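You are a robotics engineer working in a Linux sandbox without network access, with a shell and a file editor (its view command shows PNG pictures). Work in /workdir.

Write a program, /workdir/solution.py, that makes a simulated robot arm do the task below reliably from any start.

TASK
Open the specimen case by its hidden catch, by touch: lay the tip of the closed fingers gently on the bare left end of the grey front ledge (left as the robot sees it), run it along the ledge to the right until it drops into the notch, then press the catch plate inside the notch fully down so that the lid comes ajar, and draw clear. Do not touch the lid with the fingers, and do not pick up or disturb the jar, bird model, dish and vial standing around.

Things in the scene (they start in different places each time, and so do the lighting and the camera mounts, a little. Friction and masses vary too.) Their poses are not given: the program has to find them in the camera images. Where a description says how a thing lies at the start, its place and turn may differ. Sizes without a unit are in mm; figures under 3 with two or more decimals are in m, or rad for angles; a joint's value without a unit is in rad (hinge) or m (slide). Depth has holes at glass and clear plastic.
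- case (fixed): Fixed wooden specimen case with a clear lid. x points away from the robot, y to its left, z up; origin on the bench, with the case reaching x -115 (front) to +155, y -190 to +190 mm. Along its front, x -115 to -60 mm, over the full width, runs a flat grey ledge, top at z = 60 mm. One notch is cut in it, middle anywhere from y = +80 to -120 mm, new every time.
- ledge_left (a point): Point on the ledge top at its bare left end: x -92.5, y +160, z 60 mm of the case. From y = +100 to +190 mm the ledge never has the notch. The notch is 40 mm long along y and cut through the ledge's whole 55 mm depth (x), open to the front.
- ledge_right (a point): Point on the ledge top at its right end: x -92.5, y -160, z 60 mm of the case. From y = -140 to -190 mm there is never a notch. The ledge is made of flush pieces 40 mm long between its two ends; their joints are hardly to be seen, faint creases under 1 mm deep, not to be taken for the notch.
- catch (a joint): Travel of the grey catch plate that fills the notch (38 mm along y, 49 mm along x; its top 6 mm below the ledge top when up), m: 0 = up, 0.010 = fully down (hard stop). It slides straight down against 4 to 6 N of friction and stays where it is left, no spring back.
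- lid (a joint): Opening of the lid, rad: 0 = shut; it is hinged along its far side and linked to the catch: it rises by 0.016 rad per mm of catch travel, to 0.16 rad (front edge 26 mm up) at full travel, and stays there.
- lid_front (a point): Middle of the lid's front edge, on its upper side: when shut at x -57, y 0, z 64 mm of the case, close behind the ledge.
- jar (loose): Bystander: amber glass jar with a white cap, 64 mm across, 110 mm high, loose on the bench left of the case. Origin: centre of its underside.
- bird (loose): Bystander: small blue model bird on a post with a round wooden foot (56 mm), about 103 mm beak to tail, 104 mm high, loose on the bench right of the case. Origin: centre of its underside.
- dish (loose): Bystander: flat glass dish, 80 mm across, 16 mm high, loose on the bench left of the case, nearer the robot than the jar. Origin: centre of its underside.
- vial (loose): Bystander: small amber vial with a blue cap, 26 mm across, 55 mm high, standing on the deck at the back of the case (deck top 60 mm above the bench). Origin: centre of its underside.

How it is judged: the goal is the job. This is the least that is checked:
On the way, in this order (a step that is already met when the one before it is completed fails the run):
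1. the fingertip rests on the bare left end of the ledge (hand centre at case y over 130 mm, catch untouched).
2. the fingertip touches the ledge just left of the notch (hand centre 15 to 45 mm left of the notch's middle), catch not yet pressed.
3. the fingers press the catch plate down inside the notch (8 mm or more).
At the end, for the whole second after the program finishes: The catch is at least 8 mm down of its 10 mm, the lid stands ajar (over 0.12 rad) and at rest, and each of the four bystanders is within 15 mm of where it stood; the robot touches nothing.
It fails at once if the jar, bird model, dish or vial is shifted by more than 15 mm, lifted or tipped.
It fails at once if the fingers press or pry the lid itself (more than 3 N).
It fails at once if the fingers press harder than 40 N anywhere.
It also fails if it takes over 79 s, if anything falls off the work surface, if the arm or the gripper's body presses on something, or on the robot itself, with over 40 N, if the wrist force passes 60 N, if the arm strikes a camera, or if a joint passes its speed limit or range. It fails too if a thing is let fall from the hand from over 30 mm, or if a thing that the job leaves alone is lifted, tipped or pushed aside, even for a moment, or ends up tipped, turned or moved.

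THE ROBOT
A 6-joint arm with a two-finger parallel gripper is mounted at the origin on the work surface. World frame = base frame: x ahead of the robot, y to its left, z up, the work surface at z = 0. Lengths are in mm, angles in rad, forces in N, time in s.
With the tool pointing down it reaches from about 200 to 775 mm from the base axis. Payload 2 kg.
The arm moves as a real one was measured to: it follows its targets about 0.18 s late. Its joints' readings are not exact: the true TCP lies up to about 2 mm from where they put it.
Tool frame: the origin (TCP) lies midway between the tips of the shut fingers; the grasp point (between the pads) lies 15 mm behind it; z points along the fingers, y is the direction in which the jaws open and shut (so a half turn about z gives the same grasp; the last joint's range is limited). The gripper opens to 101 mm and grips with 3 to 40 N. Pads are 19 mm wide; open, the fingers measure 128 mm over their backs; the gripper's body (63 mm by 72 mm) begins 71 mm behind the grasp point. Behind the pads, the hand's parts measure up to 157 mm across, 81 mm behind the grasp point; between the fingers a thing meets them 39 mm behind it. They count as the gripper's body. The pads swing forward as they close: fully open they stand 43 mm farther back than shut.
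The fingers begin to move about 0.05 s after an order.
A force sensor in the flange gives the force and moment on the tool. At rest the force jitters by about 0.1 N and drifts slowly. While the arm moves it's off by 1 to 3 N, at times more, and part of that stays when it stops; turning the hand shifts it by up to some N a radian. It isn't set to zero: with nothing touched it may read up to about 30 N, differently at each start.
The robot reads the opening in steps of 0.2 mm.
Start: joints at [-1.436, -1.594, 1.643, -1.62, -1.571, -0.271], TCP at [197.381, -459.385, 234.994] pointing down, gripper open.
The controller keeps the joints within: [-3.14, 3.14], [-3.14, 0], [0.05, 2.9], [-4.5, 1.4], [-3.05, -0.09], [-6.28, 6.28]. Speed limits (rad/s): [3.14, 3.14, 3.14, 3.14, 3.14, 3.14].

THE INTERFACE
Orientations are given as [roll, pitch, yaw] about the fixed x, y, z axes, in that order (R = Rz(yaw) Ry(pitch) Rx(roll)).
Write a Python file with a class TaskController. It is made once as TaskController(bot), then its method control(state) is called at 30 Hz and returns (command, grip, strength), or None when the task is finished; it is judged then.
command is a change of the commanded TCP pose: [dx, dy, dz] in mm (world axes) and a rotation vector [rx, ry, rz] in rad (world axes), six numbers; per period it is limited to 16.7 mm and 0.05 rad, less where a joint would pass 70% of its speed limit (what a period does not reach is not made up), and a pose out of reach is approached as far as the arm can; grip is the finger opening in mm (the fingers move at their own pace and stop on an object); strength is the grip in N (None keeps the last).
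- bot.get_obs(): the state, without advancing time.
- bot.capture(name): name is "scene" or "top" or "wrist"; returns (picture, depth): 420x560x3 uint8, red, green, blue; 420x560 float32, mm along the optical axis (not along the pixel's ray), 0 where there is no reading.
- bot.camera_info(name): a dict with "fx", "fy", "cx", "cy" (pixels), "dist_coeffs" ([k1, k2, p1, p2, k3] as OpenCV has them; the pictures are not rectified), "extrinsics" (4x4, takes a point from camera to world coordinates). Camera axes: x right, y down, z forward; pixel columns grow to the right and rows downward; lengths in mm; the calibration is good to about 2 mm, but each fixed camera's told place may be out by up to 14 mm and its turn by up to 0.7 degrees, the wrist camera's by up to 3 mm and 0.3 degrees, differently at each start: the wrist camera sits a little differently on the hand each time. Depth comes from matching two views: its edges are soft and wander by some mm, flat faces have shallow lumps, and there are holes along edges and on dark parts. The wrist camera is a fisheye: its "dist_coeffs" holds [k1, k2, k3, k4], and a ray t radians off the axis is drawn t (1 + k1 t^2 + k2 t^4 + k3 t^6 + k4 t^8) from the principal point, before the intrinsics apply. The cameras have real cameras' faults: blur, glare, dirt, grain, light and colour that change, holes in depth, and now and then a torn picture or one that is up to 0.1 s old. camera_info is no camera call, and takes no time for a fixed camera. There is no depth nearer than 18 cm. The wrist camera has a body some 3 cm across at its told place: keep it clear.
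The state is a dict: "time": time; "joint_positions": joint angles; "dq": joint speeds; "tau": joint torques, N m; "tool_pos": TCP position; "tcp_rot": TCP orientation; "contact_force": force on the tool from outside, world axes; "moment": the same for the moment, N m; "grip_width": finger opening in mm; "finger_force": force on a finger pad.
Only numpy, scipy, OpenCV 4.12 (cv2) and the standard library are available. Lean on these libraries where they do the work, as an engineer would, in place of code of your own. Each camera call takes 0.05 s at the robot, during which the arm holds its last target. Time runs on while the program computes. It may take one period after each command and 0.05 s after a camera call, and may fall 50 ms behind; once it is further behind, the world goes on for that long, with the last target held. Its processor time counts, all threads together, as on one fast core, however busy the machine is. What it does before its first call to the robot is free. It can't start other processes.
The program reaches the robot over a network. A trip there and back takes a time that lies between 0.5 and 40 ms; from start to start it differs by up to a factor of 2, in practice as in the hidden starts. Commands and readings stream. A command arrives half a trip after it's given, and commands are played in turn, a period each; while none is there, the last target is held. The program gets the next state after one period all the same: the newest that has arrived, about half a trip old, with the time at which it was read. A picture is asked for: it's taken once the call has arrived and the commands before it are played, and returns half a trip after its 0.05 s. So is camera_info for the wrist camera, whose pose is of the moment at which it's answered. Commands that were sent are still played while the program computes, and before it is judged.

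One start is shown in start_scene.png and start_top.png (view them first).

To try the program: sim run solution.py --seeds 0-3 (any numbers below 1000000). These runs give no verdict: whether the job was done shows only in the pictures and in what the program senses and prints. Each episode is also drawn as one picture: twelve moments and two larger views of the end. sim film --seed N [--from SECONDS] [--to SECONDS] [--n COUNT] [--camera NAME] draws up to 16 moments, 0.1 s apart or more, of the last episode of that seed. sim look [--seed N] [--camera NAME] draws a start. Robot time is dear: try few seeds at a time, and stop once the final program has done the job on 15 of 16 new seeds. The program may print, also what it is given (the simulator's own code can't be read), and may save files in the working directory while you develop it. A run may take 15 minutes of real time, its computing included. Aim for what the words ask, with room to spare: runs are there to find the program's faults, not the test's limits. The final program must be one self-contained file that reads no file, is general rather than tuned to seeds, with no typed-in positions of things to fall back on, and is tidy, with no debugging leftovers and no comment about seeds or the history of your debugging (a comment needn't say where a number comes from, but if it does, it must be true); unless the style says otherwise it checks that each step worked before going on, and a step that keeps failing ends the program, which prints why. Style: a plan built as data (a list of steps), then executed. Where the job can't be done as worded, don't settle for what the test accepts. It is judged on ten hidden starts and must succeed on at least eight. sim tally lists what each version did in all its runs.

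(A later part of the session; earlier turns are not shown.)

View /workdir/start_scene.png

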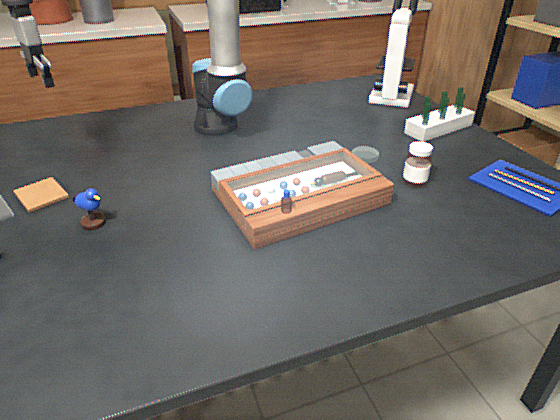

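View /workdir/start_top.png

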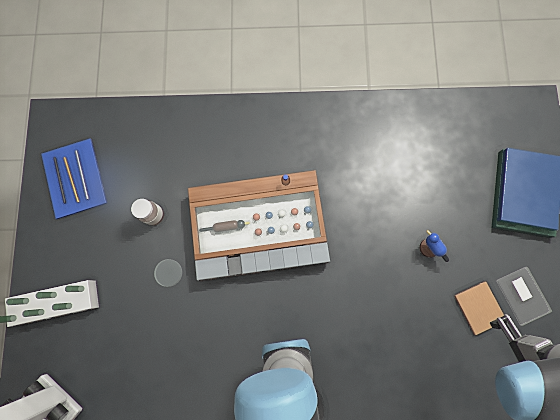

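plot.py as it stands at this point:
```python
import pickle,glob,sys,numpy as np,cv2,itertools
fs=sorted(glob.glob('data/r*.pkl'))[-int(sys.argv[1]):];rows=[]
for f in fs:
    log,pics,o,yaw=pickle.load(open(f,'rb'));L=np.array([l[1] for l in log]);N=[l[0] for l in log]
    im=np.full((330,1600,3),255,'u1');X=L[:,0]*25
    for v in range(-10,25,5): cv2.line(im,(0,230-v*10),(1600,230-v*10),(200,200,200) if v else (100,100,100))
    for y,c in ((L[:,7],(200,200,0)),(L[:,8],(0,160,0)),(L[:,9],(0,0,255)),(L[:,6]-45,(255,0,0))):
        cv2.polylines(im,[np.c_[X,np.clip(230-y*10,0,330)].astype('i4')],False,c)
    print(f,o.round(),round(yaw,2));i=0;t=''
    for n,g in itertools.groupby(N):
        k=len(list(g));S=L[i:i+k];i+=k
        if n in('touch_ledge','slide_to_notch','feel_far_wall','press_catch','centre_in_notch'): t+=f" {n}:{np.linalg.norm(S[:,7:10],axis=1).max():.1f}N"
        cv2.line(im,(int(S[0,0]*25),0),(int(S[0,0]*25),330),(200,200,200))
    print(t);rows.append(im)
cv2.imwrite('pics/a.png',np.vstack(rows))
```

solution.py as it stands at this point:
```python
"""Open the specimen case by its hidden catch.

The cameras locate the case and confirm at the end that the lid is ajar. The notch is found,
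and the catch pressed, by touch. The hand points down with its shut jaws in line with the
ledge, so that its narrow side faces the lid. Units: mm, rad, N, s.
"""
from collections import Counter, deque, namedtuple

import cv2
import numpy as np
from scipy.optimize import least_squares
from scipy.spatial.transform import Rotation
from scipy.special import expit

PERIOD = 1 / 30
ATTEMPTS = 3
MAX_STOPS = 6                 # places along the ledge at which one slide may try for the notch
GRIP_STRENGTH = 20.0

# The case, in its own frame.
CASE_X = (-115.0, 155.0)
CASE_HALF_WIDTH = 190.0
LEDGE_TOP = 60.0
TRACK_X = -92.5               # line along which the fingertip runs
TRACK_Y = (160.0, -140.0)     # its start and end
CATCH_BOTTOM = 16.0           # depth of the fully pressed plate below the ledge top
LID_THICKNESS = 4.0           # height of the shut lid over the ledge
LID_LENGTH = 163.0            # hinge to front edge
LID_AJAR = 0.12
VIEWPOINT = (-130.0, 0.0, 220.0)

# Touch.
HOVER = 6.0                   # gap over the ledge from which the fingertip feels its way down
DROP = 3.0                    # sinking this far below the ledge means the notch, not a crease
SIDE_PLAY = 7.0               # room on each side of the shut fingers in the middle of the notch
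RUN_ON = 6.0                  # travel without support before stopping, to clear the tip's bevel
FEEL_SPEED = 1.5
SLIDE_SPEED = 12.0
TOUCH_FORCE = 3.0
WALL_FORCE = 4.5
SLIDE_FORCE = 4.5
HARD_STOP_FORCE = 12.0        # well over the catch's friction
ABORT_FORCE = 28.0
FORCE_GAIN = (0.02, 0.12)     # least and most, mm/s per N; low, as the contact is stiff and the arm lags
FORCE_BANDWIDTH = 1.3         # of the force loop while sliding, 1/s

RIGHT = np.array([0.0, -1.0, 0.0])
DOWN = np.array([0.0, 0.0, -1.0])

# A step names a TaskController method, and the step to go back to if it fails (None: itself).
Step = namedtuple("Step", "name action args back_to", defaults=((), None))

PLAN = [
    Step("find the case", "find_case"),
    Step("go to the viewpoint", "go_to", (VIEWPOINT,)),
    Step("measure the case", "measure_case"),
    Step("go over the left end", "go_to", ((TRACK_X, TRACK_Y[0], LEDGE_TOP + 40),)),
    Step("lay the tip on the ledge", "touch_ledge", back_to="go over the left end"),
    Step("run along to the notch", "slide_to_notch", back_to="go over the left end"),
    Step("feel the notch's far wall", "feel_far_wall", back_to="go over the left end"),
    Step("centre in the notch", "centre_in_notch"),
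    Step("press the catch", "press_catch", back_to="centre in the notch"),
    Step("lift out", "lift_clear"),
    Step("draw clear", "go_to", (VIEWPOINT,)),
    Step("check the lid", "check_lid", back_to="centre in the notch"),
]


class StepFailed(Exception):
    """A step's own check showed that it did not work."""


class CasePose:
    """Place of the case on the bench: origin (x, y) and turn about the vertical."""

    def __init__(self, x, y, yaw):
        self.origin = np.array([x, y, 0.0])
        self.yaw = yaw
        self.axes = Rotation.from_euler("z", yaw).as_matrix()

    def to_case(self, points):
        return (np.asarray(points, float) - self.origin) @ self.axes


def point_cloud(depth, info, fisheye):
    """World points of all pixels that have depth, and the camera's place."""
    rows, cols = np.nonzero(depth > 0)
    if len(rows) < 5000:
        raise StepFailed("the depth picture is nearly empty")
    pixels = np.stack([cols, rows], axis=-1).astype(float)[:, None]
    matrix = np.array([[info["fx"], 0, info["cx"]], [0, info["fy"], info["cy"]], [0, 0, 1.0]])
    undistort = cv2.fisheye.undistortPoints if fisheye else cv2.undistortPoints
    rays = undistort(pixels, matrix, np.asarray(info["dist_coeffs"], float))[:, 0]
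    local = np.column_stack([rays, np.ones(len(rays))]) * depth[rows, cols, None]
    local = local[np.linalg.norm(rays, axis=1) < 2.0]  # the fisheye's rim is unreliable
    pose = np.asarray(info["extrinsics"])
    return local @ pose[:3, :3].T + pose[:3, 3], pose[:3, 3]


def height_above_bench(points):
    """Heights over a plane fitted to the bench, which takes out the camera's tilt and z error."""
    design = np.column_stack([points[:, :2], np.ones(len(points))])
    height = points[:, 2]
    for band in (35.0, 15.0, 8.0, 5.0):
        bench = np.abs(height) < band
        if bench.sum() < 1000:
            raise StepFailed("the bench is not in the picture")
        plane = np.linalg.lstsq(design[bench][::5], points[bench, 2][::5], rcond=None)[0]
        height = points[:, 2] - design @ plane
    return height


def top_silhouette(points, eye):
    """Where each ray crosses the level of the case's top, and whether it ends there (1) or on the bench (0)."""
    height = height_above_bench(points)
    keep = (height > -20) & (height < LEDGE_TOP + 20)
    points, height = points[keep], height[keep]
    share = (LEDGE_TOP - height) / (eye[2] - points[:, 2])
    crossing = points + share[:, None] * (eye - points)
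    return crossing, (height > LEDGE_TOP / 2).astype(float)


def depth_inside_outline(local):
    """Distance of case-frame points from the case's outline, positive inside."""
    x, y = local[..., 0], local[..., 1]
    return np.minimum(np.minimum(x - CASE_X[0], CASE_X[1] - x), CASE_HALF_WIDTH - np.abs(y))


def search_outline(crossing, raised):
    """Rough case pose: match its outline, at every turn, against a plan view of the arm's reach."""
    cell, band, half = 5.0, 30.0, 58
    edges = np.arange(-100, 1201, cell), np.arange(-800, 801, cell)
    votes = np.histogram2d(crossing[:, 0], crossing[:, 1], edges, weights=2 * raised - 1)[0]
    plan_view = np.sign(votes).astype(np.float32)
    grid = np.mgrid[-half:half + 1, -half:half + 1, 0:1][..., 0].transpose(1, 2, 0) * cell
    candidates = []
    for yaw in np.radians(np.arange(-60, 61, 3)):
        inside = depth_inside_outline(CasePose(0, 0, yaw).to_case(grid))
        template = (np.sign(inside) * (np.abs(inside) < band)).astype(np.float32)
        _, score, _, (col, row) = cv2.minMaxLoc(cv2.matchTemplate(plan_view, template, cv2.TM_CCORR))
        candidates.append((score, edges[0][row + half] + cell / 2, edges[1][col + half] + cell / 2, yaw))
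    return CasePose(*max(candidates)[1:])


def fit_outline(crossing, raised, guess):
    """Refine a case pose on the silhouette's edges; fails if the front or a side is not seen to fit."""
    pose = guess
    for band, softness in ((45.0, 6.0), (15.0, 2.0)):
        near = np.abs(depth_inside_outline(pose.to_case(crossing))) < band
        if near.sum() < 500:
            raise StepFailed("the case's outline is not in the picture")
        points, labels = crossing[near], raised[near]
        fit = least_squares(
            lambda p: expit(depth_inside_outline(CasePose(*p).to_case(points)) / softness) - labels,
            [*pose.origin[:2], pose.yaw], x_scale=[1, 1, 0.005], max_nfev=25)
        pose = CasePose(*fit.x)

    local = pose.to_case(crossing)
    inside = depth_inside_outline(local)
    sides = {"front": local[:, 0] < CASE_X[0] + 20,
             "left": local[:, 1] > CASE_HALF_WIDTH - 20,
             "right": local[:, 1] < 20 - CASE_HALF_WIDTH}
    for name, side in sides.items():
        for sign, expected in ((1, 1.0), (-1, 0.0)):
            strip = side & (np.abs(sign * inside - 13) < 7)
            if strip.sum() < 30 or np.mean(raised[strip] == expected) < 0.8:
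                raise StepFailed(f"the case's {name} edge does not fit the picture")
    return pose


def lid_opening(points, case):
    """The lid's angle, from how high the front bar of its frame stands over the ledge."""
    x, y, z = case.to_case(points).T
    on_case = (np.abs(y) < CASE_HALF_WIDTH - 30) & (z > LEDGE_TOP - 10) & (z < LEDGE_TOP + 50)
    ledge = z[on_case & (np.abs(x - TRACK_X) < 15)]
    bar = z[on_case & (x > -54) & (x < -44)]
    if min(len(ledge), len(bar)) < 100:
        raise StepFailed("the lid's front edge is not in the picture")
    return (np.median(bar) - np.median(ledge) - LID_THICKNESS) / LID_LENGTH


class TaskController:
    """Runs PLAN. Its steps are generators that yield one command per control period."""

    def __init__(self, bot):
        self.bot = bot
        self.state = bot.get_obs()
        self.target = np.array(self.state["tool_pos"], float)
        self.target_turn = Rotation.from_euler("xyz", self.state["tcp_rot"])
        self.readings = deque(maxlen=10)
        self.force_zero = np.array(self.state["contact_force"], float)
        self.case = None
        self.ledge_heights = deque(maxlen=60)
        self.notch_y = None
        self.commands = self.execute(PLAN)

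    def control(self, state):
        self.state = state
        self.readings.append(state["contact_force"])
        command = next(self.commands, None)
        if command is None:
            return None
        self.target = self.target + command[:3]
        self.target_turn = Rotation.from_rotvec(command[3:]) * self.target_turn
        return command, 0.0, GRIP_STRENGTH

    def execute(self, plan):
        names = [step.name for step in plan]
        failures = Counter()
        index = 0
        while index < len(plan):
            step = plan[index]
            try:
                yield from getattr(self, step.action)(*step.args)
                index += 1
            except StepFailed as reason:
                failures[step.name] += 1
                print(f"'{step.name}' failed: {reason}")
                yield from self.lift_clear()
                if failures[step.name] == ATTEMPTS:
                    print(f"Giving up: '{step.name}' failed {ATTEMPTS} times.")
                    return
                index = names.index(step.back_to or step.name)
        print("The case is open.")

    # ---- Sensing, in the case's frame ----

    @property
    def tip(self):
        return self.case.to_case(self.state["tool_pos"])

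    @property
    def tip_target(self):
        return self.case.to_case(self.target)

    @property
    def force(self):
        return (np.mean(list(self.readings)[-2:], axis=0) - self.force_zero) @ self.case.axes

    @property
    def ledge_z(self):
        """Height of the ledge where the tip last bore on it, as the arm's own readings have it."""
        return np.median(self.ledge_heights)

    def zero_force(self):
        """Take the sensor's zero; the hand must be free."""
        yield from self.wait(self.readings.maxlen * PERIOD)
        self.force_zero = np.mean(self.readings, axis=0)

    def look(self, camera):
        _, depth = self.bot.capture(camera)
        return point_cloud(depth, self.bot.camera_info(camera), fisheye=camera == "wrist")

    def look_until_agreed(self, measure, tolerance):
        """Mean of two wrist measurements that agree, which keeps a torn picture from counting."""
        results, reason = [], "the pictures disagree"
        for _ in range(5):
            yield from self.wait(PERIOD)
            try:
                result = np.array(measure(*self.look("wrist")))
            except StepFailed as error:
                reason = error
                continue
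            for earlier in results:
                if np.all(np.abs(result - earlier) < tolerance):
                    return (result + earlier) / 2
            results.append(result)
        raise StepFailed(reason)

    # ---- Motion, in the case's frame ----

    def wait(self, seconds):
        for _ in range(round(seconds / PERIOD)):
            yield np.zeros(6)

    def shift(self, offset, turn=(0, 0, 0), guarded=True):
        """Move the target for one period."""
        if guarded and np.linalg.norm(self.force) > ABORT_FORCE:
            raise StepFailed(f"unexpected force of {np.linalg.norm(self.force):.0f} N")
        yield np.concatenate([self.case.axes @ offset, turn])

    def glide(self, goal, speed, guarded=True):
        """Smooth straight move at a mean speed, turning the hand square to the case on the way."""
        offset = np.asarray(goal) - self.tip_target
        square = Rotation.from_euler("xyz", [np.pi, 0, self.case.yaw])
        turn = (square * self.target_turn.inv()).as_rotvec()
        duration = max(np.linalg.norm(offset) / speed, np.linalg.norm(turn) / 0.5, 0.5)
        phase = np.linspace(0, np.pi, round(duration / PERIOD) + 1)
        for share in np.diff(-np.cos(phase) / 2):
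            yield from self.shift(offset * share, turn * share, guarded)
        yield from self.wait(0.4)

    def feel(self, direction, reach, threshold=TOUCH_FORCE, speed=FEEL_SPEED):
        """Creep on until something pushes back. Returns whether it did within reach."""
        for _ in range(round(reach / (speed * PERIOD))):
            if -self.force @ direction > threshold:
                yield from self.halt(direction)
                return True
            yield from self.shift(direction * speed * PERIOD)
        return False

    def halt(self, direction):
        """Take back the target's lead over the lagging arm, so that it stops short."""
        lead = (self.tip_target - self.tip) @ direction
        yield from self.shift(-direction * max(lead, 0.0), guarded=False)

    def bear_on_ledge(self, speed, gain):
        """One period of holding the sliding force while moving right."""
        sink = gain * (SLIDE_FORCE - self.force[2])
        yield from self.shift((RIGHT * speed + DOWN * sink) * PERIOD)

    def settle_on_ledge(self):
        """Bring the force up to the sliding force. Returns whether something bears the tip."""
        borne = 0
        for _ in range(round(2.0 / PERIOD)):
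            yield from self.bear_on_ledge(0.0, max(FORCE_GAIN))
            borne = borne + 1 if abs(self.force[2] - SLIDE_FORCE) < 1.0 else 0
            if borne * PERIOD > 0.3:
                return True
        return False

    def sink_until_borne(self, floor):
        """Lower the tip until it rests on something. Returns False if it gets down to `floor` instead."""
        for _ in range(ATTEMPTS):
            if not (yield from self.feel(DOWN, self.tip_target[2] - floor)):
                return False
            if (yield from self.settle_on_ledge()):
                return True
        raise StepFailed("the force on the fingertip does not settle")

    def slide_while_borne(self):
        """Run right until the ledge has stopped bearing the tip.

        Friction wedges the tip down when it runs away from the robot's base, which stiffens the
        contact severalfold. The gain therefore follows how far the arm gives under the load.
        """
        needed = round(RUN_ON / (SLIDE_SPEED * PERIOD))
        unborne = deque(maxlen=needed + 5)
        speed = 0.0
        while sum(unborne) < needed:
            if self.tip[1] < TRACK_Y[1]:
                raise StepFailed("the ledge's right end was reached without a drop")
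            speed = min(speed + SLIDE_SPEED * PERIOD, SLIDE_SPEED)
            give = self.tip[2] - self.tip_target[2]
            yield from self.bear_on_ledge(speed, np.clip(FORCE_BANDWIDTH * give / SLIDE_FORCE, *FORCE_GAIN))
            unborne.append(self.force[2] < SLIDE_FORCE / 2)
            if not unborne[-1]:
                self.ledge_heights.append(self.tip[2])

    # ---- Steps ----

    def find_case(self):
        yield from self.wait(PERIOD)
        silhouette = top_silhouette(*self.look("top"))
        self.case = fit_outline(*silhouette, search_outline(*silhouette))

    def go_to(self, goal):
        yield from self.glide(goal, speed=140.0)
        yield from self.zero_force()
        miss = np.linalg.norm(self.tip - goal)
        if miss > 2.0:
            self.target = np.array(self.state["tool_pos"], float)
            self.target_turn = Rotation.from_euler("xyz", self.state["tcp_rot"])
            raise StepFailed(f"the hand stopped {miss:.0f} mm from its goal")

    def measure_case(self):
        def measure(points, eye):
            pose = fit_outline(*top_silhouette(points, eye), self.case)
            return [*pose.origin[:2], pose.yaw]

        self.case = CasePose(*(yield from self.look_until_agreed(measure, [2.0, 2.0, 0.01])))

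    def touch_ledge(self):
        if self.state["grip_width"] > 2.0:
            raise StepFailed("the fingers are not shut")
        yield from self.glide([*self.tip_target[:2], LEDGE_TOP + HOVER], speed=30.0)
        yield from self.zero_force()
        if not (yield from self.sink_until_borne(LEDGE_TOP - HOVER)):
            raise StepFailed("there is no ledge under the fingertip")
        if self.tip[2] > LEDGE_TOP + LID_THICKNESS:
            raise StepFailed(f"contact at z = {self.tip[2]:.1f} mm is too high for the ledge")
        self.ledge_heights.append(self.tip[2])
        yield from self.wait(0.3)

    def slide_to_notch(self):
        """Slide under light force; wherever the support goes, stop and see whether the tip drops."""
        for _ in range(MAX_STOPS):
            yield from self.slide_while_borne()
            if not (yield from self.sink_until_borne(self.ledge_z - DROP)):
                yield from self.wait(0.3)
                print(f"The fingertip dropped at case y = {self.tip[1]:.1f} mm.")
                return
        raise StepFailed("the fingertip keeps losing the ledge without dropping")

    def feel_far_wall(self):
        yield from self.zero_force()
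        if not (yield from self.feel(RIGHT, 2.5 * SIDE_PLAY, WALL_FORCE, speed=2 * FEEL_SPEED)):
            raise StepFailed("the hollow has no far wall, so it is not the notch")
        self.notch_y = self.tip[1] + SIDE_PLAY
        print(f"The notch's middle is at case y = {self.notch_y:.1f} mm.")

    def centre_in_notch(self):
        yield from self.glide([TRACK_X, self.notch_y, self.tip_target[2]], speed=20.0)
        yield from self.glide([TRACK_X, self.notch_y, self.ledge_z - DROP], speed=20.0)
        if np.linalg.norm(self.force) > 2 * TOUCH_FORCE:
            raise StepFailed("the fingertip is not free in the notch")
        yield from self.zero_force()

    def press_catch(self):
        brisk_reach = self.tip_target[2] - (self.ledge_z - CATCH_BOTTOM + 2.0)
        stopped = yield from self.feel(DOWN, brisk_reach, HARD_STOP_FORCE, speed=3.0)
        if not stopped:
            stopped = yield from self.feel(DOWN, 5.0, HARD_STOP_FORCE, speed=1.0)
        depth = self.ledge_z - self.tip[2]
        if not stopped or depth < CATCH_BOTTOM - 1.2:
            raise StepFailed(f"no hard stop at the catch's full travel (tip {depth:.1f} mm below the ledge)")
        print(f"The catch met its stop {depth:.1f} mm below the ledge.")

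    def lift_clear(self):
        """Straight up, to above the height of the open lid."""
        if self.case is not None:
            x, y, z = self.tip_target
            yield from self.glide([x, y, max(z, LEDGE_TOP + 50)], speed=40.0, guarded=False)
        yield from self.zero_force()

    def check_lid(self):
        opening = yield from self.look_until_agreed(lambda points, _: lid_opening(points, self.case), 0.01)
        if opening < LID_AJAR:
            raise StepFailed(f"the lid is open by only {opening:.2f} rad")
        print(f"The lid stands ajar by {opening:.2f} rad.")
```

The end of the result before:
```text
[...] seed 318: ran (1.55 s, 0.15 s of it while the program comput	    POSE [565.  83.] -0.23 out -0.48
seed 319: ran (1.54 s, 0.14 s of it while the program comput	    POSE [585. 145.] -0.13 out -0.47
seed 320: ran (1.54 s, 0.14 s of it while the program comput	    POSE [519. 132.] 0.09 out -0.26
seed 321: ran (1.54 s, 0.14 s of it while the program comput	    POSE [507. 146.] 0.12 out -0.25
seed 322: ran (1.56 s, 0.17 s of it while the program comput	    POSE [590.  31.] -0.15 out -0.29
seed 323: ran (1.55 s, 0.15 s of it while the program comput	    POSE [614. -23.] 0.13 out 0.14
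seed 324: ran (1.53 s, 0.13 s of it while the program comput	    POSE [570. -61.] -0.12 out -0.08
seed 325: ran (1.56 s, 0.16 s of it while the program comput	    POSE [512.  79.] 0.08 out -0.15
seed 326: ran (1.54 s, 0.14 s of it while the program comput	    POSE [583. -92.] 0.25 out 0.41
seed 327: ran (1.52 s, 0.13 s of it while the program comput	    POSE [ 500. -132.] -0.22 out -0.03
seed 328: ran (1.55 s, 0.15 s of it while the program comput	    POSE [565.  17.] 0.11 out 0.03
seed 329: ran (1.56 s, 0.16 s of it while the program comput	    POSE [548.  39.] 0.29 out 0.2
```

```bash
cd /workdir; (cat solution.py dbg.txt; echo STOP=78) > dbg.py; for s in 114 326 307; do sim run dbg.py --seeds $s; done; python3 plot.py 3
```

View /workdir/pics/a.png

```text
seed 114: ran (54.93 s, 0.38 s of it while the program computed)
  peaks (forces smoothed over 0.04 s; joint_speed as a share of its limit): {'wrist_N': 18.06, 'joint_speed': 0.15}
  printed:
    The fingertip dropped at case y = -77.8 mm.
    The notch's middle is at case y = -80.9 mm.
    The catch met its stop 16.2 mm below the ledge.
    The lid stands ajar by 0.15 rad.
    The case is open.
seed 114 drawn, picture: /workdir/pics/film_60_114.png
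1 run
seed 326: ran (55.03 s, 0.42 s of it while the program computed)
  peaks (forces smoothed over 0.04 s; joint_speed as a share of its limit): {'wrist_N': 22.06, 'joint_speed': 0.16}
  printed:
    The fingertip dropped at case y = -75.0 mm.
    The notch's middle is at case y = -78.2 mm.
    The catch met its stop 16.2 mm below the ledge.
    The lid stands ajar by 0.15 rad.
    The case is open.
seed 326 drawn, picture: /workdir/pics/film_61_326.png
1 run
seed 307: ran (51.51 s, 0.34 s of it while the program computed)
  peaks (forces smoothed over 0.04 s; joint_speed as a share of its limit): {'wrist_N': 24.78, 'joint_speed': 0.17}
  printed:
    The fingertip dropped at case y = -34.6 mm.
    The notch's middle is at case y = -37.6 mm.
    The catch met its stop 16.2 mm below the ledge.
    The lid stands ajar by 0.15 rad.
    The case is open.
seed 307 drawn, picture: /workdir/pics/film_62_307.png
1 run
data/r1799223796773985809.pkl [ 558. -121.    0.] 0.13
 touch_ledge:6.3N slide_to_notch:19.8N feel_far_wall:5.3N centre_in_notch:6.6N press_catch:13.4N
data/r1799223833355516774.pkl [582. -98.   0.] 0.27
 touch_ledge:5.7N slide_to_notch:21.8N feel_far_wall:5.7N centre_in_notch:7.1N press_catch:13.8N
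data/r1799223869526639725.pkl [574. -48.   0.] 0.25
 touch_ledge:6.1N slide_to_notch:26.2N feel_far_wall:5.9N centre_in_notch:7.3N press_catch:13.9N
```

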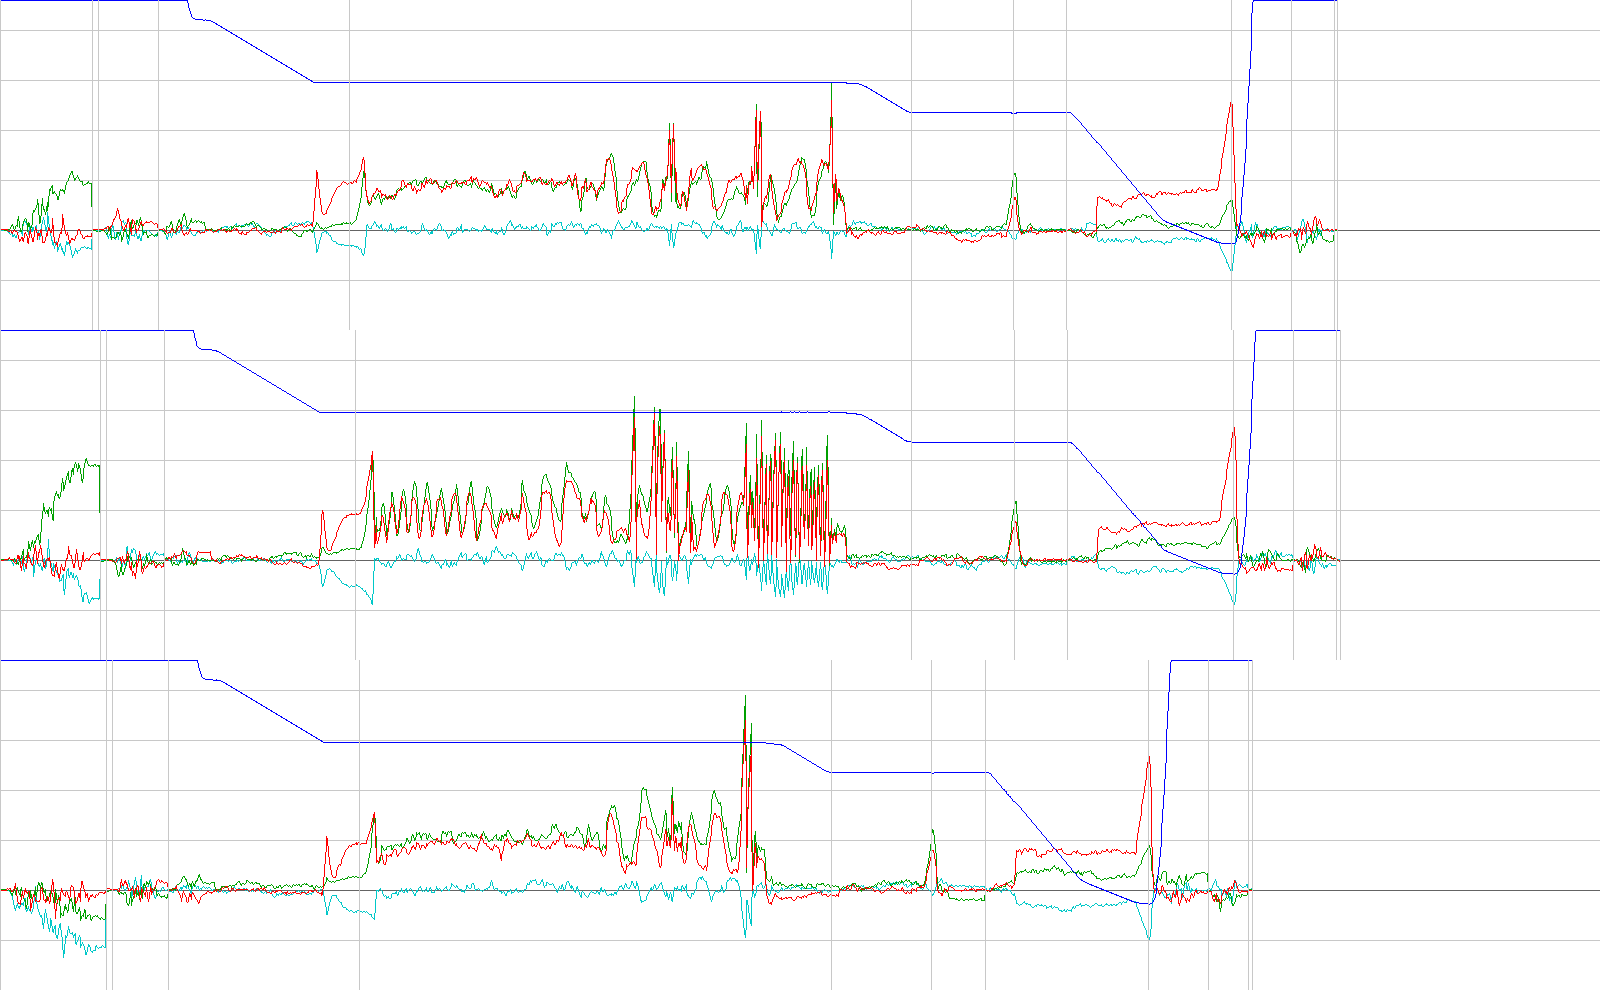

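```bash
cd /workdir; cat > exp.txt <<'E'

TILT=[0,0]
def glide(self, goal, speed, guarded=True):
    offset = np.asarray(goal) - self.tip_target
    square = Rotation.from_euler('z',self.case.yaw)*Rotation.from_euler('xy',TILT,degrees=True)*Rotation.from_euler('x',np.pi)
    turn = (square * self.target_turn.inv()).as_rotvec()
    duration = max(np.linalg.norm(offset) / speed, np.linalg.norm(turn) / 0.6, 0.5)
    phase = np.linspace(0, np.pi, round(duration / PERIOD) + 1)
    for share in np.diff(-np.cos(phase) / 2):
        yield from self.shift(offset * share, turn * share, guarded)
    yield from self.wait(0.4)
_T.glide=glide
def trial(s,tx,ty,F,V,L):
    global SLIDE_FORCE,GRIP_STRENGTH
    SLIDE_FORCE=F;TILT[:]=tx,ty
    yield from s.glide([TRACK_X,-55+L,63+max(abs(tx),abs(ty))*.17],60);yield from s.zero_force()
    yield from s.sink_until_borne(55)
    v=0;R=[]
    while s.tip[1]>-55:
        v=min(v+12*PERIOD,V);give=s.tip[2]-s.tip_target[2]
        yield from s.bear_on_ledge(v,np.clip(FORCE_BANDWIDTH*give/F,*FORCE_GAIN));R.append([*s.force,give,s.tip[2]])
    R=np.array(R);print((tx,ty,F,V),'mean',R[30:].mean(0).round(2),'sd',R[30:].std(0).round(2),'max',np.linalg.norm(R[:,:3],axis=1).max().round(1))
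    yield from s.glide(s.tip_target+[0,0,7],30)
_T.trial=trial
ATTEMPTS=2;ABORT_FORCE=36
PLAN[:]=PLAN[:3]+[Step('o','go_to',((TRACK_X,0,80),))]+[Step(str(v),'trial',v) for v in VAR]
E
(cat solution.py dbg.txt; echo "STOP=77;VAR=[(15,0,4.5,12,50),(-15,0,4.5,12,50),(0,15,4.5,12,50),(0,0,2.5,12,50),(0,0,4.5,6,30),(28,0,4.5,12,50)]"; cat exp.txt) > dbg.py; sim run dbg.py --seeds 326; python3 plot.py 1
```

View /workdir/pics/a.png

```text
seed 326: ran (38.44 s, 0.36 s of it while the program computed)
  peaks (forces smoothed over 0.04 s; joint_speed as a share of its limit): {'wrist_N': 52.54, 'joint_speed': 0.29}
  printed:
    (15, 0, 4.5, 12) mean [-0.42  4.33  3.75  0.15 62.73] sd [0.38 2.27 2.16 0.07 0.08] max 13.6
    '(-15, 0, 4.5, 12, 50)' failed: unexpected force of 37 N
    '(-15, 0, 4.5, 12, 50)' failed: unexpected force of 40 N
    Giving up: '(-15, 0, 4.5, 12, 50)' failed 2 times.
seed 326 drawn, picture: /workdir/pics/film_63_326.png
1 run
data/r1799223929458070272.pkl [582. -98.   0.] 0.27
```

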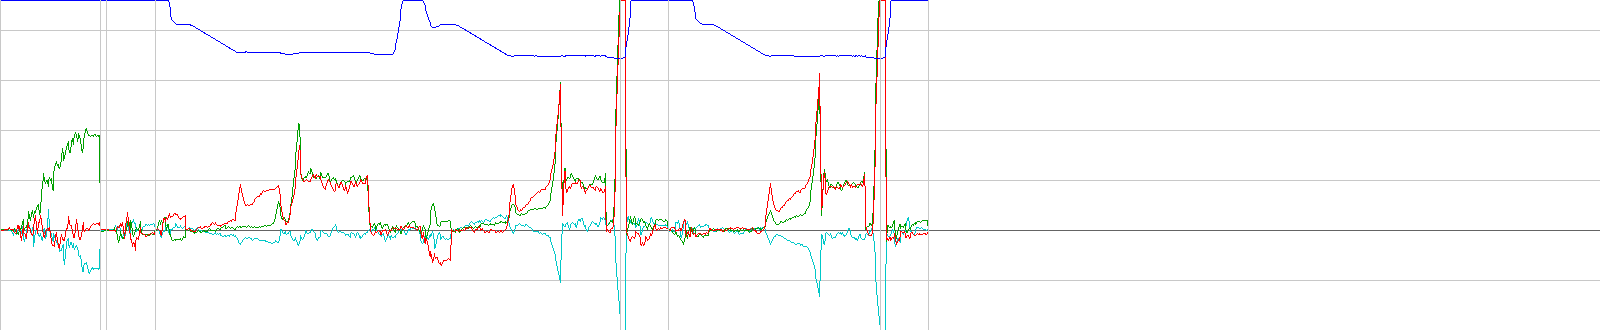

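```bash
cd /workdir; sed -i 's/ABORT_FORCE=36/ABORT_FORCE=28/; s/def trial(s,tx,ty,F,V,L):/def trial(s,tx,ty,F,V,L,G):/; s/SLIDE_FORCE=F;/SLIDE_FORCE=F;GRIP_STRENGTH=G;/; s/print((tx,ty,F,V)/print((tx,ty,F,V,G)/' exp.txt
(cat solution.py dbg.txt; echo "STOP=77;VAR=[(0,10,4.5,12,50,20),(0,-10,4.5,12,50,20),(0,0,2.5,12,50,20),(0,0,4.5,12,50,38),(0,0,4.5,12,50,6),(0,0,4.5,6,30,20)]"; cat exp.txt) > dbg.py; sim run dbg.py --seeds 326; sed -i 's/X=L\[:,0\]\*25/X=L[:,0]*20/; s/S\[0,0\]\*25/S[0,0]*20/g' plot.py; python3 plot.py 1
```

View /workdir/pics/a.png

```text
seed 326: ran (73.71 s, 0.36 s of it while the program computed)
  peaks (forces smoothed over 0.04 s; joint_speed as a share of its limit): {'wrist_N': 25.05, 'joint_speed': 0.2}
  printed:
    (0, 10, 4.5, 12, 20) mean [-0.34  4.81  4.32  0.14 61.32] sd [0.33 0.48 0.59 0.01 0.01] max 10.8
    (0, -10, 4.5, 12, 20) mean [-0.14  5.36  4.36  0.16 61.04] sd [0.29 0.57 0.52 0.01 0.01] max 15.1
    (0, 0, 2.5, 12, 20) mean [-0.14  2.89  2.29  0.08 59.78] sd [0.37 0.94 0.9  0.01 0.01] max 14.8
    (0, 0, 4.5, 12, 38) mean [-0.85  4.6   4.05  0.13 59.77] sd [0.8  2.41 2.29 0.03 0.01] max 25.9
    (0, 0, 4.5, 12, 6) mean [-0.5   4.44  4.04  0.12 59.77] sd [0.75 1.96 2.03 0.03 0.01] max 26.0
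    (0, 0, 4.5, 6, 20) mean [-0.27  3.64  3.98  0.15 59.77] sd [0.43 1.16 1.24 0.03 0.  ] max 24.2
    The case is open.
seed 326 drawn, picture: /workdir/pics/film_64_326.png
1 run
data/r1799224005626035601.pkl [582. -98.   0.] 0.27
```

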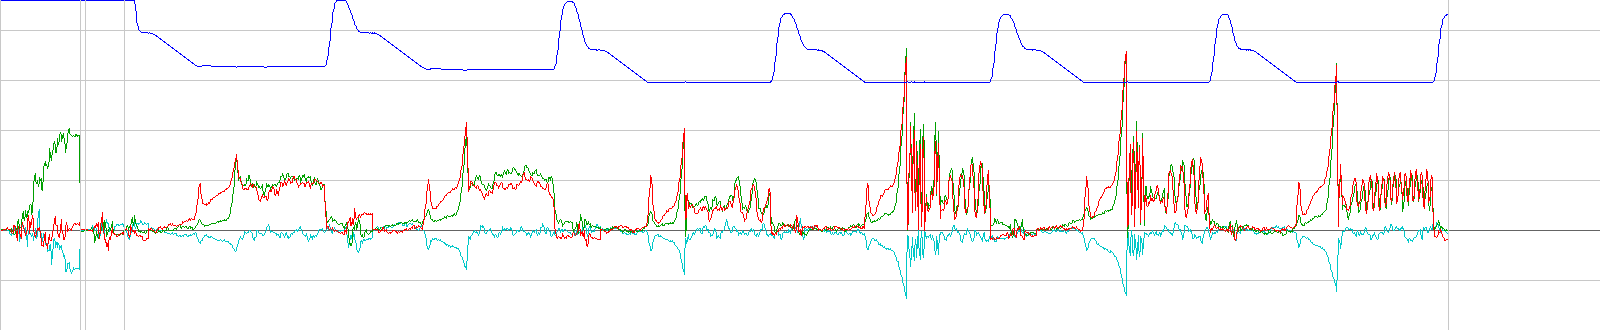

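```bash
cd /workdir; python3 - <<'E'
s=open('solution.py').read()
def rep(a,b):
    global s
    assert s.count(a)==1,a
    s=s.replace(a,b)
rep('''The hand points down with its shut jaws in line with the
ledge, so that its narrow side faces the lid. Units: mm, rad, N, s.''','''The hand points down with its shut jaws in line with the
ledge, so that its narrow side faces the lid. It leans a little away from the lid: the tip then
slides on one edge, which bridges the creases and does not chatter as its flat end does.
Units: mm, rad, N, s.''')
rep('GRIP_STRENGTH = 20.0\n','GRIP_STRENGTH = 20.0\nLEAN = np.radians(10.0)\n')
rep('TRACK_X = -92.5 ','TRACK_X = -88.0 ')
rep('HOVER = 6.0 ','HOVER = 7.0 ')
rep('''turning the hand square to the case on the way."""''','''turning the hand to its working attitude on the way."""''')
rep('''square = Rotation.from_euler("xyz", [np.pi, 0, self.case.yaw])''','''attitude = Rotation.from_euler("xyz", [np.pi, -LEAN, self.case.yaw])''')
rep('(square * self','(attitude * self')
rep('''        ledge = z[on_case & (np.abs(x - TRACK_X) < 15)]'''[4:],'''    ledge = z[on_case & (np.abs(x - TRACK_X) < 15)]''')
open('solution.py','w').write(s)
E
(cat solution.py dbg.txt; echo STOP=78) > dbg.py; for s in 114 326 307; do sim run dbg.py --seeds $s; done; python3 plot.py 3
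```

View /workdir/pics/a.png

```text
seed 114: ran (55.53 s, 0.38 s of it while the program computed)
  peaks (forces smoothed over 0.04 s; joint_speed as a share of its limit): {'wrist_N': 14.66, 'joint_speed': 0.15}
  printed:
    The fingertip dropped at case y = -75.4 mm.
    The notch's middle is at case y = -81.1 mm.
    The catch met its stop 16.2 mm below the ledge.
    The lid stands ajar by 0.15 rad.
    The case is open.
seed 114 drawn, picture: /workdir/pics/film_65_114.png
1 run
seed 326: ran (57.21 s, 0.4 s of it while the program computed)
  peaks (forces smoothed over 0.04 s; joint_speed as a share of its limit): {'wrist_N': 13.75, 'joint_speed': 0.15}
  printed:
    The fingertip dropped at case y = -74.0 mm.
    The notch's middle is at case y = -78.5 mm.
    The catch met its stop 16.2 mm below the ledge.
    The lid stands ajar by 0.15 rad.
    The case is open.
seed 326 drawn, picture: /workdir/pics/film_66_326.png
1 run
seed 307: ran (53.82 s, 0.42 s of it while the program computed)
  peaks (forces smoothed over 0.04 s; joint_speed as a share of its limit): {'wrist_N': 15.31, 'joint_speed': 0.17}
  printed:
    The fingertip dropped at case y = -34.4 mm.
    The notch's middle is at case y = -38.1 mm.
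    The catch met its stop 16.2 mm below the ledge.
    The lid stands ajar by 0.15 rad.
    The case is open.
seed 307 drawn, picture: /workdir/pics/film_67_307.png
1 run
data/r1799224081376577572.pkl [ 559. -121.    0.] 0.13
 touch_ledge:5.3N slide_to_notch:8.2N feel_far_wall:5.1N centre_in_notch:6.6N press_catch:13.9N
data/r1799224126082754028.pkl [582. -98.   0.] 0.27
 touch_ledge:6.4N slide_to_notch:12.0N feel_far_wall:5.1N centre_in_notch:6.3N press_catch:13.7N
data/r1799224168355063044.pkl [574. -48.   0.] 0.25
 touch_ledge:5.7N slide_to_notch:9.8N feel_far_wall:5.5N centre_in_notch:6.5N press_catch:14.4N
```

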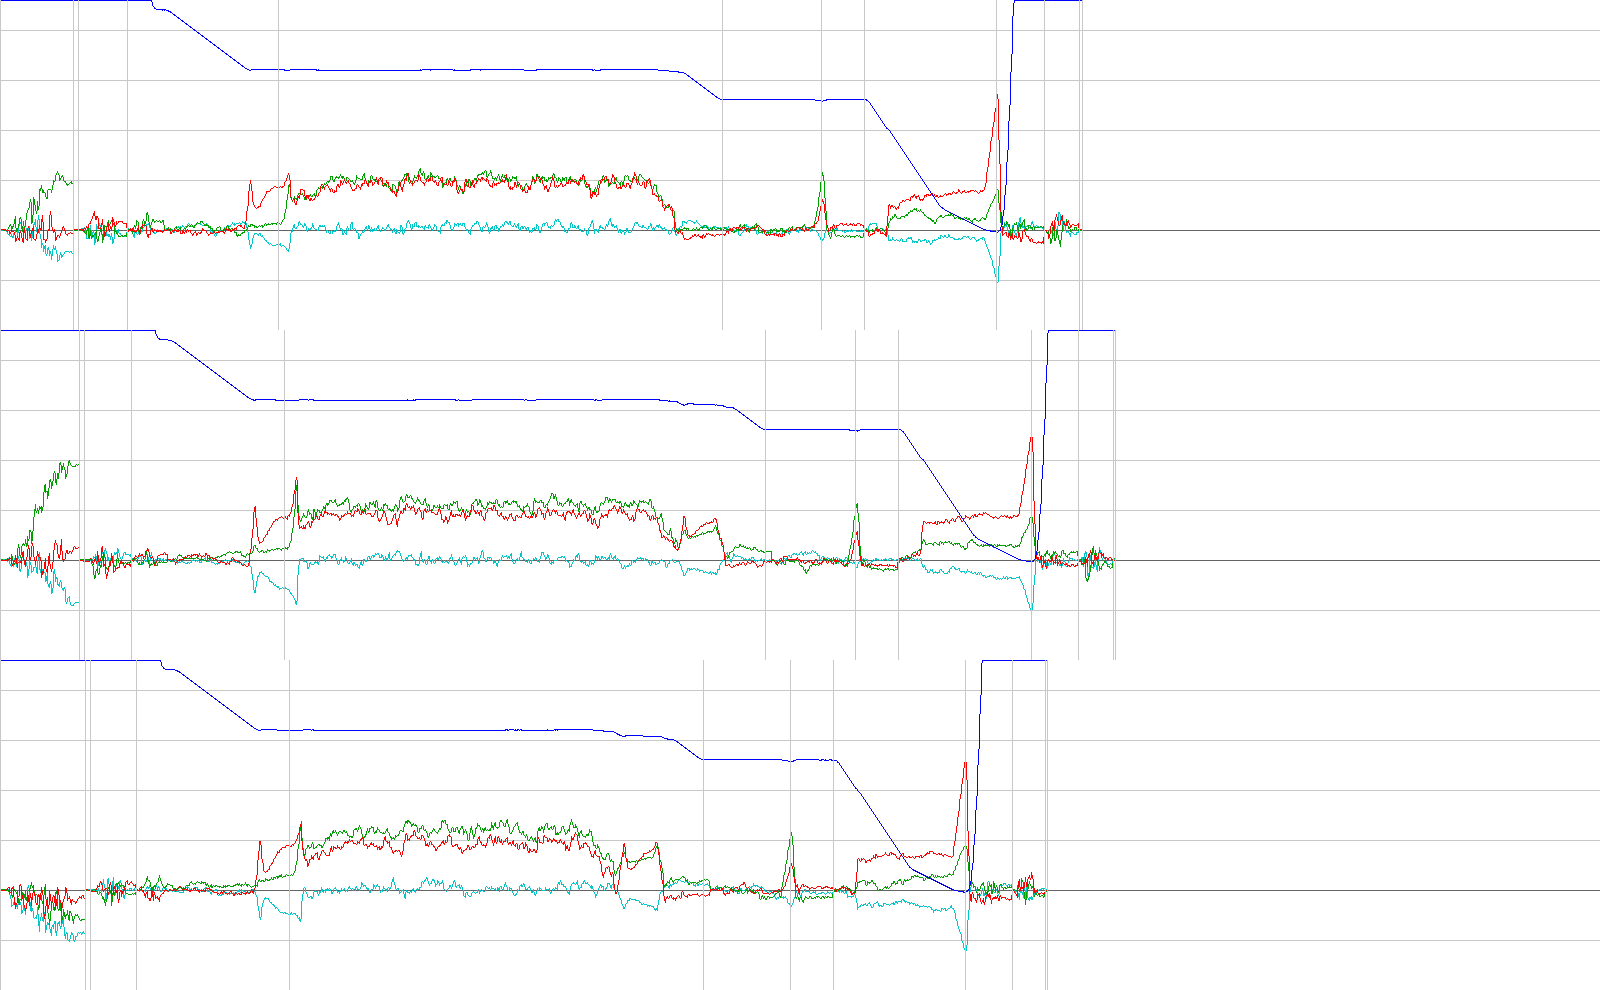

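```bash
cd /workdir; awk 'length>110' solution.py; sim run solution.py --seeds 500-507 | grep -v drawn
```

```text
    """Where each ray crosses the level of the case's top, and whether it ends there (1) or on the bench (0)."""
seed 500: ran (52.26 s, 0.39 s of it while the program computed)
  peaks (forces smoothed over 0.04 s; joint_speed as a share of its limit): {'wrist_N': 14.45, 'joint_speed': 0.17}
  printed:
    The fingertip dropped at case y = -35.4 mm.
    The notch's middle is at case y = -38.6 mm.
    The catch met its stop 16.2 mm below the ledge.
    The lid stands ajar by 0.15 rad.
    The case is open.
seed 501: ran (51.98 s, 0.41 s of it while the program computed)
  peaks (forces smoothed over 0.04 s; joint_speed as a share of its limit): {'wrist_N': 15.38, 'joint_speed': 0.18}
  printed:
    The fingertip dropped at case y = -36.2 mm.
    The notch's middle is at case y = -40.5 mm.
    The catch met its stop 16.2 mm below the ledge.
    The lid stands ajar by 0.15 rad.
    The case is open.
seed 502: ran (45.16 s, 0.39 s of it while the program computed)
  peaks (forces smoothed over 0.04 s; joint_speed as a share of its limit): {'wrist_N': 14.66, 'joint_speed': 0.18}
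  printed:
    The fingertip dropped at case y = 45.0 mm.
    The notch's middle is at case y = 39.8 mm.
    The catch met its stop 16.2 mm below the ledge.
    The lid stands ajar by 0.15 rad.
    The case is open.
seed 503: ran (50.37 s, 0.37 s of it while the program computed)
  peaks (forces smoothed over 0.04 s; joint_speed as a share of its limit): {'wrist_N': 14.76, 'joint_speed': 0.19}
  printed:
    The fingertip dropped at case y = 3.9 mm.
    The notch's middle is at case y = -0.3 mm.
    The catch met its stop 16.2 mm below the ledge.
    The lid stands ajar by 0.15 rad.
    The case is open.
seed 504: ran (46.31 s, 0.38 s of it while the program computed)
  peaks (forces smoothed over 0.04 s; joint_speed as a share of its limit): {'wrist_N': 15.92, 'joint_speed': 0.19}
  printed:
    The fingertip dropped at case y = 40.6 mm.
    The notch's middle is at case y = 35.7 mm.
    The catch met its stop 16.2 mm below the ledge.
    The lid stands ajar by 0.15 rad.
    The case is open.
seed 505: ran (49.72 s, 0.38 s of it while the program computed)
  peaks (forces smoothed over 0.04 s; joint_speed as a share of its limit): {'wrist_N': 14.71, 'joint_speed': 0.19}
  printed:
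    The fingertip dropped at case y = 8.2 mm.
    The notch's middle is at case y = 2.3 mm.
    The catch met its stop 16.2 mm below the ledge.
    The lid stands ajar by 0.15 rad.
    The case is open.
seed 506: ran (48.4 s, 0.4 s of it while the program computed)
  peaks (forces smoothed over 0.04 s; joint_speed as a share of its limit): {'wrist_N': 15.77, 'joint_speed': 0.21}
  printed:
    The fingertip dropped at case y = 4.2 mm.
    The notch's middle is at case y = -0.8 mm.
    The catch met its stop 16.2 mm below the ledge.
    The lid stands ajar by 0.15 rad.
    The case is open.
seed 507: ran (52.58 s, 0.4 s of it while the program computed)
  peaks (forces smoothed over 0.04 s; joint_speed as a share of its limit): {'wrist_N': 14.9, 'joint_speed': 0.2}
  printed:
    The fingertip dropped at case y = -37.0 mm.
    The notch's middle is at case y = -40.4 mm.
    The catch met its stop 16.1 mm below the ledge.
    The lid stands ajar by 0.15 rad.
    The case is open.
8 run
```

```bash
cd /workdir; sim run solution.py --seeds 508-515 | grep -v drawn; sim tally; sim film --seed 504 --from 13 --to 45 --n 9 --camera wrist; cp $(ls -t pics/part_*504.png | head -1) pics/b.png; cp pics/film_*_512.png pics/a.png
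```

View /workdir/pics/b.png

View /workdir/pics/a.png

```text
seed 508: ran (42.36 s, 0.34 s of it while the program computed)
  peaks (forces smoothed over 0.04 s; joint_speed as a share of its limit): {'wrist_N': 15.94, 'joint_speed': 0.2}
  printed:
    The fingertip dropped at case y = 84.6 mm.
    The notch's middle is at case y = 81.1 mm.
    The catch met its stop 16.2 mm below the ledge.
    The lid stands ajar by 0.15 rad.
    The case is open.
seed 509: ran (49.82 s, 0.4 s of it while the program computed)
  peaks (forces smoothed over 0.04 s; joint_speed as a share of its limit): {'wrist_N': 15.02, 'joint_speed': 0.2}
  printed:
    The fingertip dropped at case y = 3.8 mm.
    The notch's middle is at case y = -2.6 mm.
    The catch met its stop 16.2 mm below the ledge.
    The lid stands ajar by 0.15 rad.
    The case is open.
seed 510: ran (45.8 s, 0.36 s of it while the program computed)
  peaks (forces smoothed over 0.04 s; joint_speed as a share of its limit): {'wrist_N': 14.32, 'joint_speed': 0.2}
  printed:
    The fingertip dropped at case y = 44.6 mm.
    The notch's middle is at case y = 42.1 mm.
    The catch met its stop 16.1 mm below the ledge.
    The lid stands ajar by 0.15 rad.
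    The case is open.
seed 511: ran (44.08 s, 0.41 s of it while the program computed)
  peaks (forces smoothed over 0.04 s; joint_speed as a share of its limit): {'wrist_N': 15.01, 'joint_speed': 0.16}
  printed:
    The fingertip dropped at case y = 82.7 mm.
    The notch's middle is at case y = 78.5 mm.
    The catch met its stop 16.2 mm below the ledge.
    The lid stands ajar by 0.15 rad.
    The case is open.
seed 512: ran (52.04 s, 0.37 s of it while the program computed)
  peaks (forces smoothed over 0.04 s; joint_speed as a share of its limit): {'wrist_N': 14.46, 'joint_speed': 0.17}
  printed:
    The fingertip dropped at case y = -35.4 mm.
    The notch's middle is at case y = -38.9 mm.
    The catch met its stop 16.1 mm below the ledge.
    The lid stands ajar by 0.15 rad.
    The case is open.
seed 513: ran (51.25 s, 0.35 s of it while the program computed)
  peaks (forces smoothed over 0.04 s; joint_speed as a share of its limit): {'wrist_N': 13.63, 'joint_speed': 0.19}
  printed:
    The fingertip dropped at case y = 1.6 mm.
    The notch's middle is at case y = -1.8 mm.
    The catch met its stop 16.1 mm below the ledge.
    The lid stands ajar by 0.15 rad.
    The case is open.
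seed 514: ran (57.37 s, 0.36 s of it while the program computed)
  peaks (forces smoothed over 0.04 s; joint_speed as a share of its limit): {'wrist_N': 14.22, 'joint_speed': 0.16}
  printed:
    The fingertip dropped at case y = -77.3 mm.
    The notch's middle is at case y = -80.5 mm.
    The catch met its stop 16.2 mm below the ledge.
    The lid stands ajar by 0.15 rad.
    The case is open.
seed 515: ran (53.7 s, 0.37 s of it while the program computed)
  peaks (forces smoothed over 0.04 s; joint_speed as a share of its limit): {'wrist_N': 14.64, 'joint_speed': 0.18}
  printed:
    The fingertip dropped at case y = -36.0 mm.
    The notch's middle is at case y = -39.7 mm.
    The catch met its stop 16.2 mm below the ledge.
    The lid stands ajar by 0.16 rad.
    The case is open.
8 run
versions 1-1: 4 runs
version 2, probe.py: 1 runs, on seeds 0; peak wrist force 10 N, highest fall 0 mm, largest shift of a thing to be left alone 0 mm
version 3, dbg.py: 3 runs, on seeds 0-2; peak wrist force 16 N, highest fall 0 mm, largest shift of a thing to be left alone 0 mm
version 4, dbg.py: 4 runs, on seeds 2-5; peak wrist force 15 N, highest fall 0 mm, largest shift of a thing to be left alone 0 mm
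version 5, solution.py: 8 runs, on seeds 100-107; peak wrist force 15 N, highest fall 0 mm, largest shift of a thing to be left alone 0 mm
version 6, solution.py: 8 runs, on seeds 108-115; peak wrist force 25 N, highest fall 0 mm, largest shift of a thing to be left alone 0 mm
version 7, dbg.py: 1 runs, on seeds 114; peak wrist force 22 N, highest fall 0 mm, largest shift of a thing to be left alone 0 mm
version 8, survey.py: 30 runs, on seeds 300-329; peak wrist force 0 N, highest fall 0 mm, largest shift of a thing to be left alone 0 mm
version 9, dbg.py: 3 runs, on seeds 114,307,326; peak wrist force 25 N, highest fall 0 mm, largest shift of a thing to be left alone 0 mm
version 10, dbg.py: 1 runs, on seeds 326; peak wrist force 52 N, highest fall 0 mm, largest shift of a thing to be left alone 0 mm
version 11, dbg.py: 1 runs, on seeds 326; peak wrist force 25 N, highest fall 0 mm, largest shift of a thing to be left alone 0 mm
version 12, dbg.py: 3 runs, on seeds 114,307,326; peak wrist force 15 N, highest fall 0 mm, largest shift of a thing to be left alone 0 mm
version 13, solution.py as it stands: 16 runs, on seeds 500-515; peak wrist force 16 N, highest fall 0 mm, largest shift of a thing to be left alone 0 mm
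picture: /workdir/pics/part_2_504.png
```

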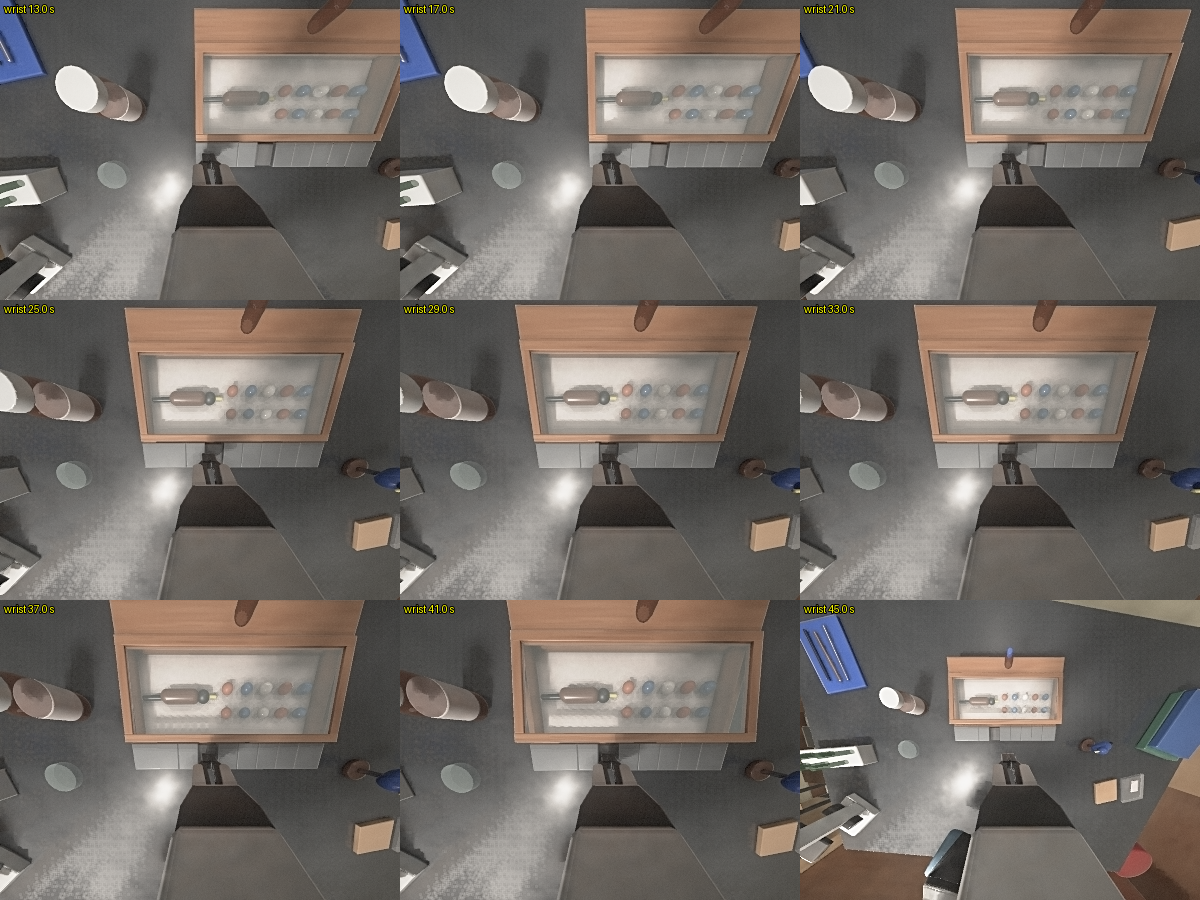

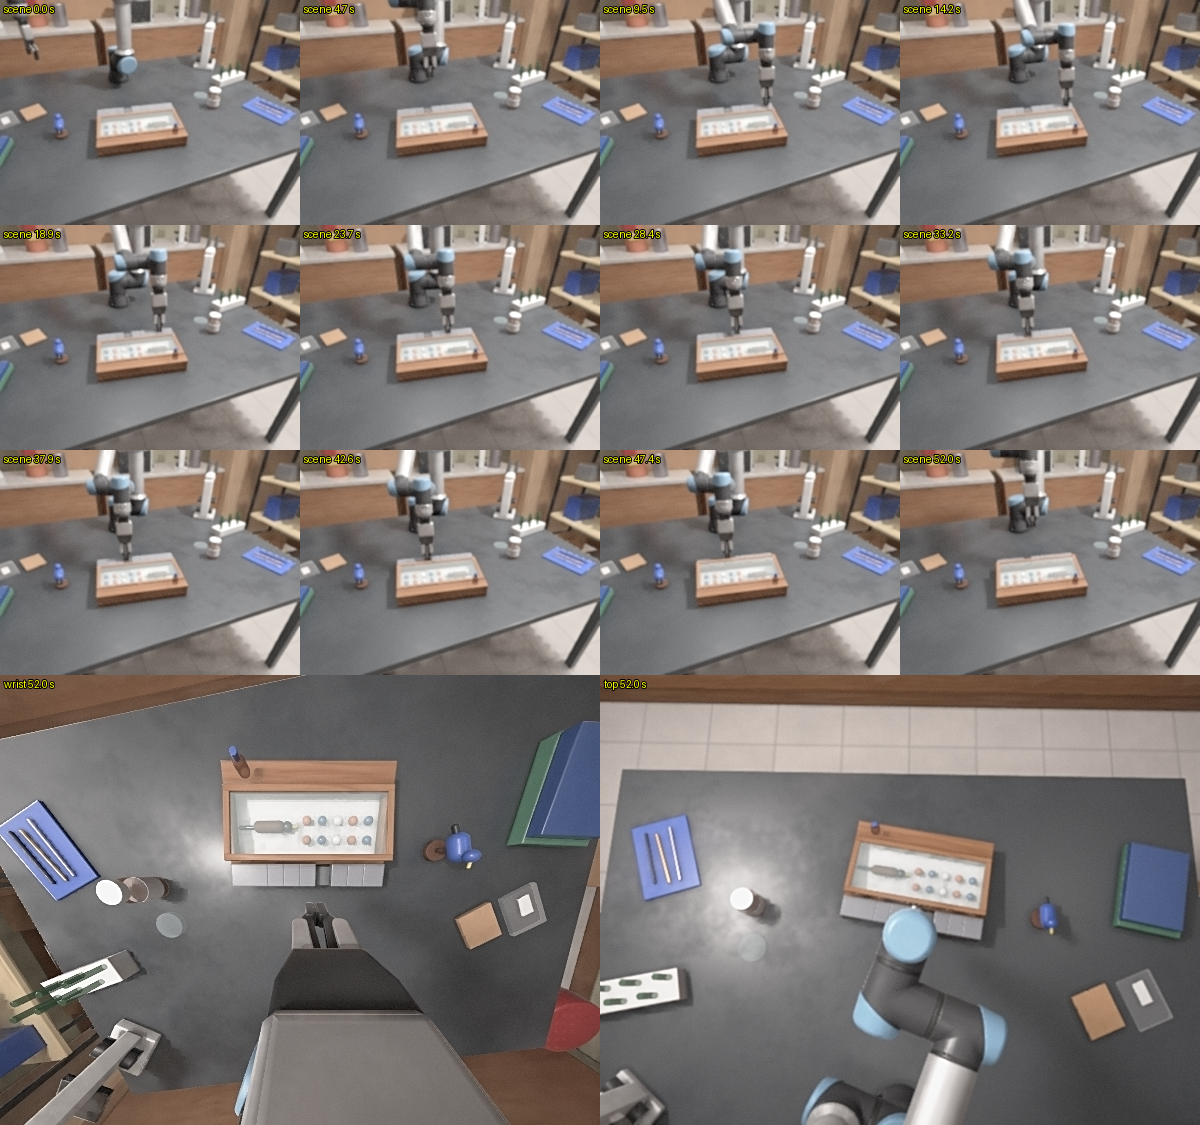

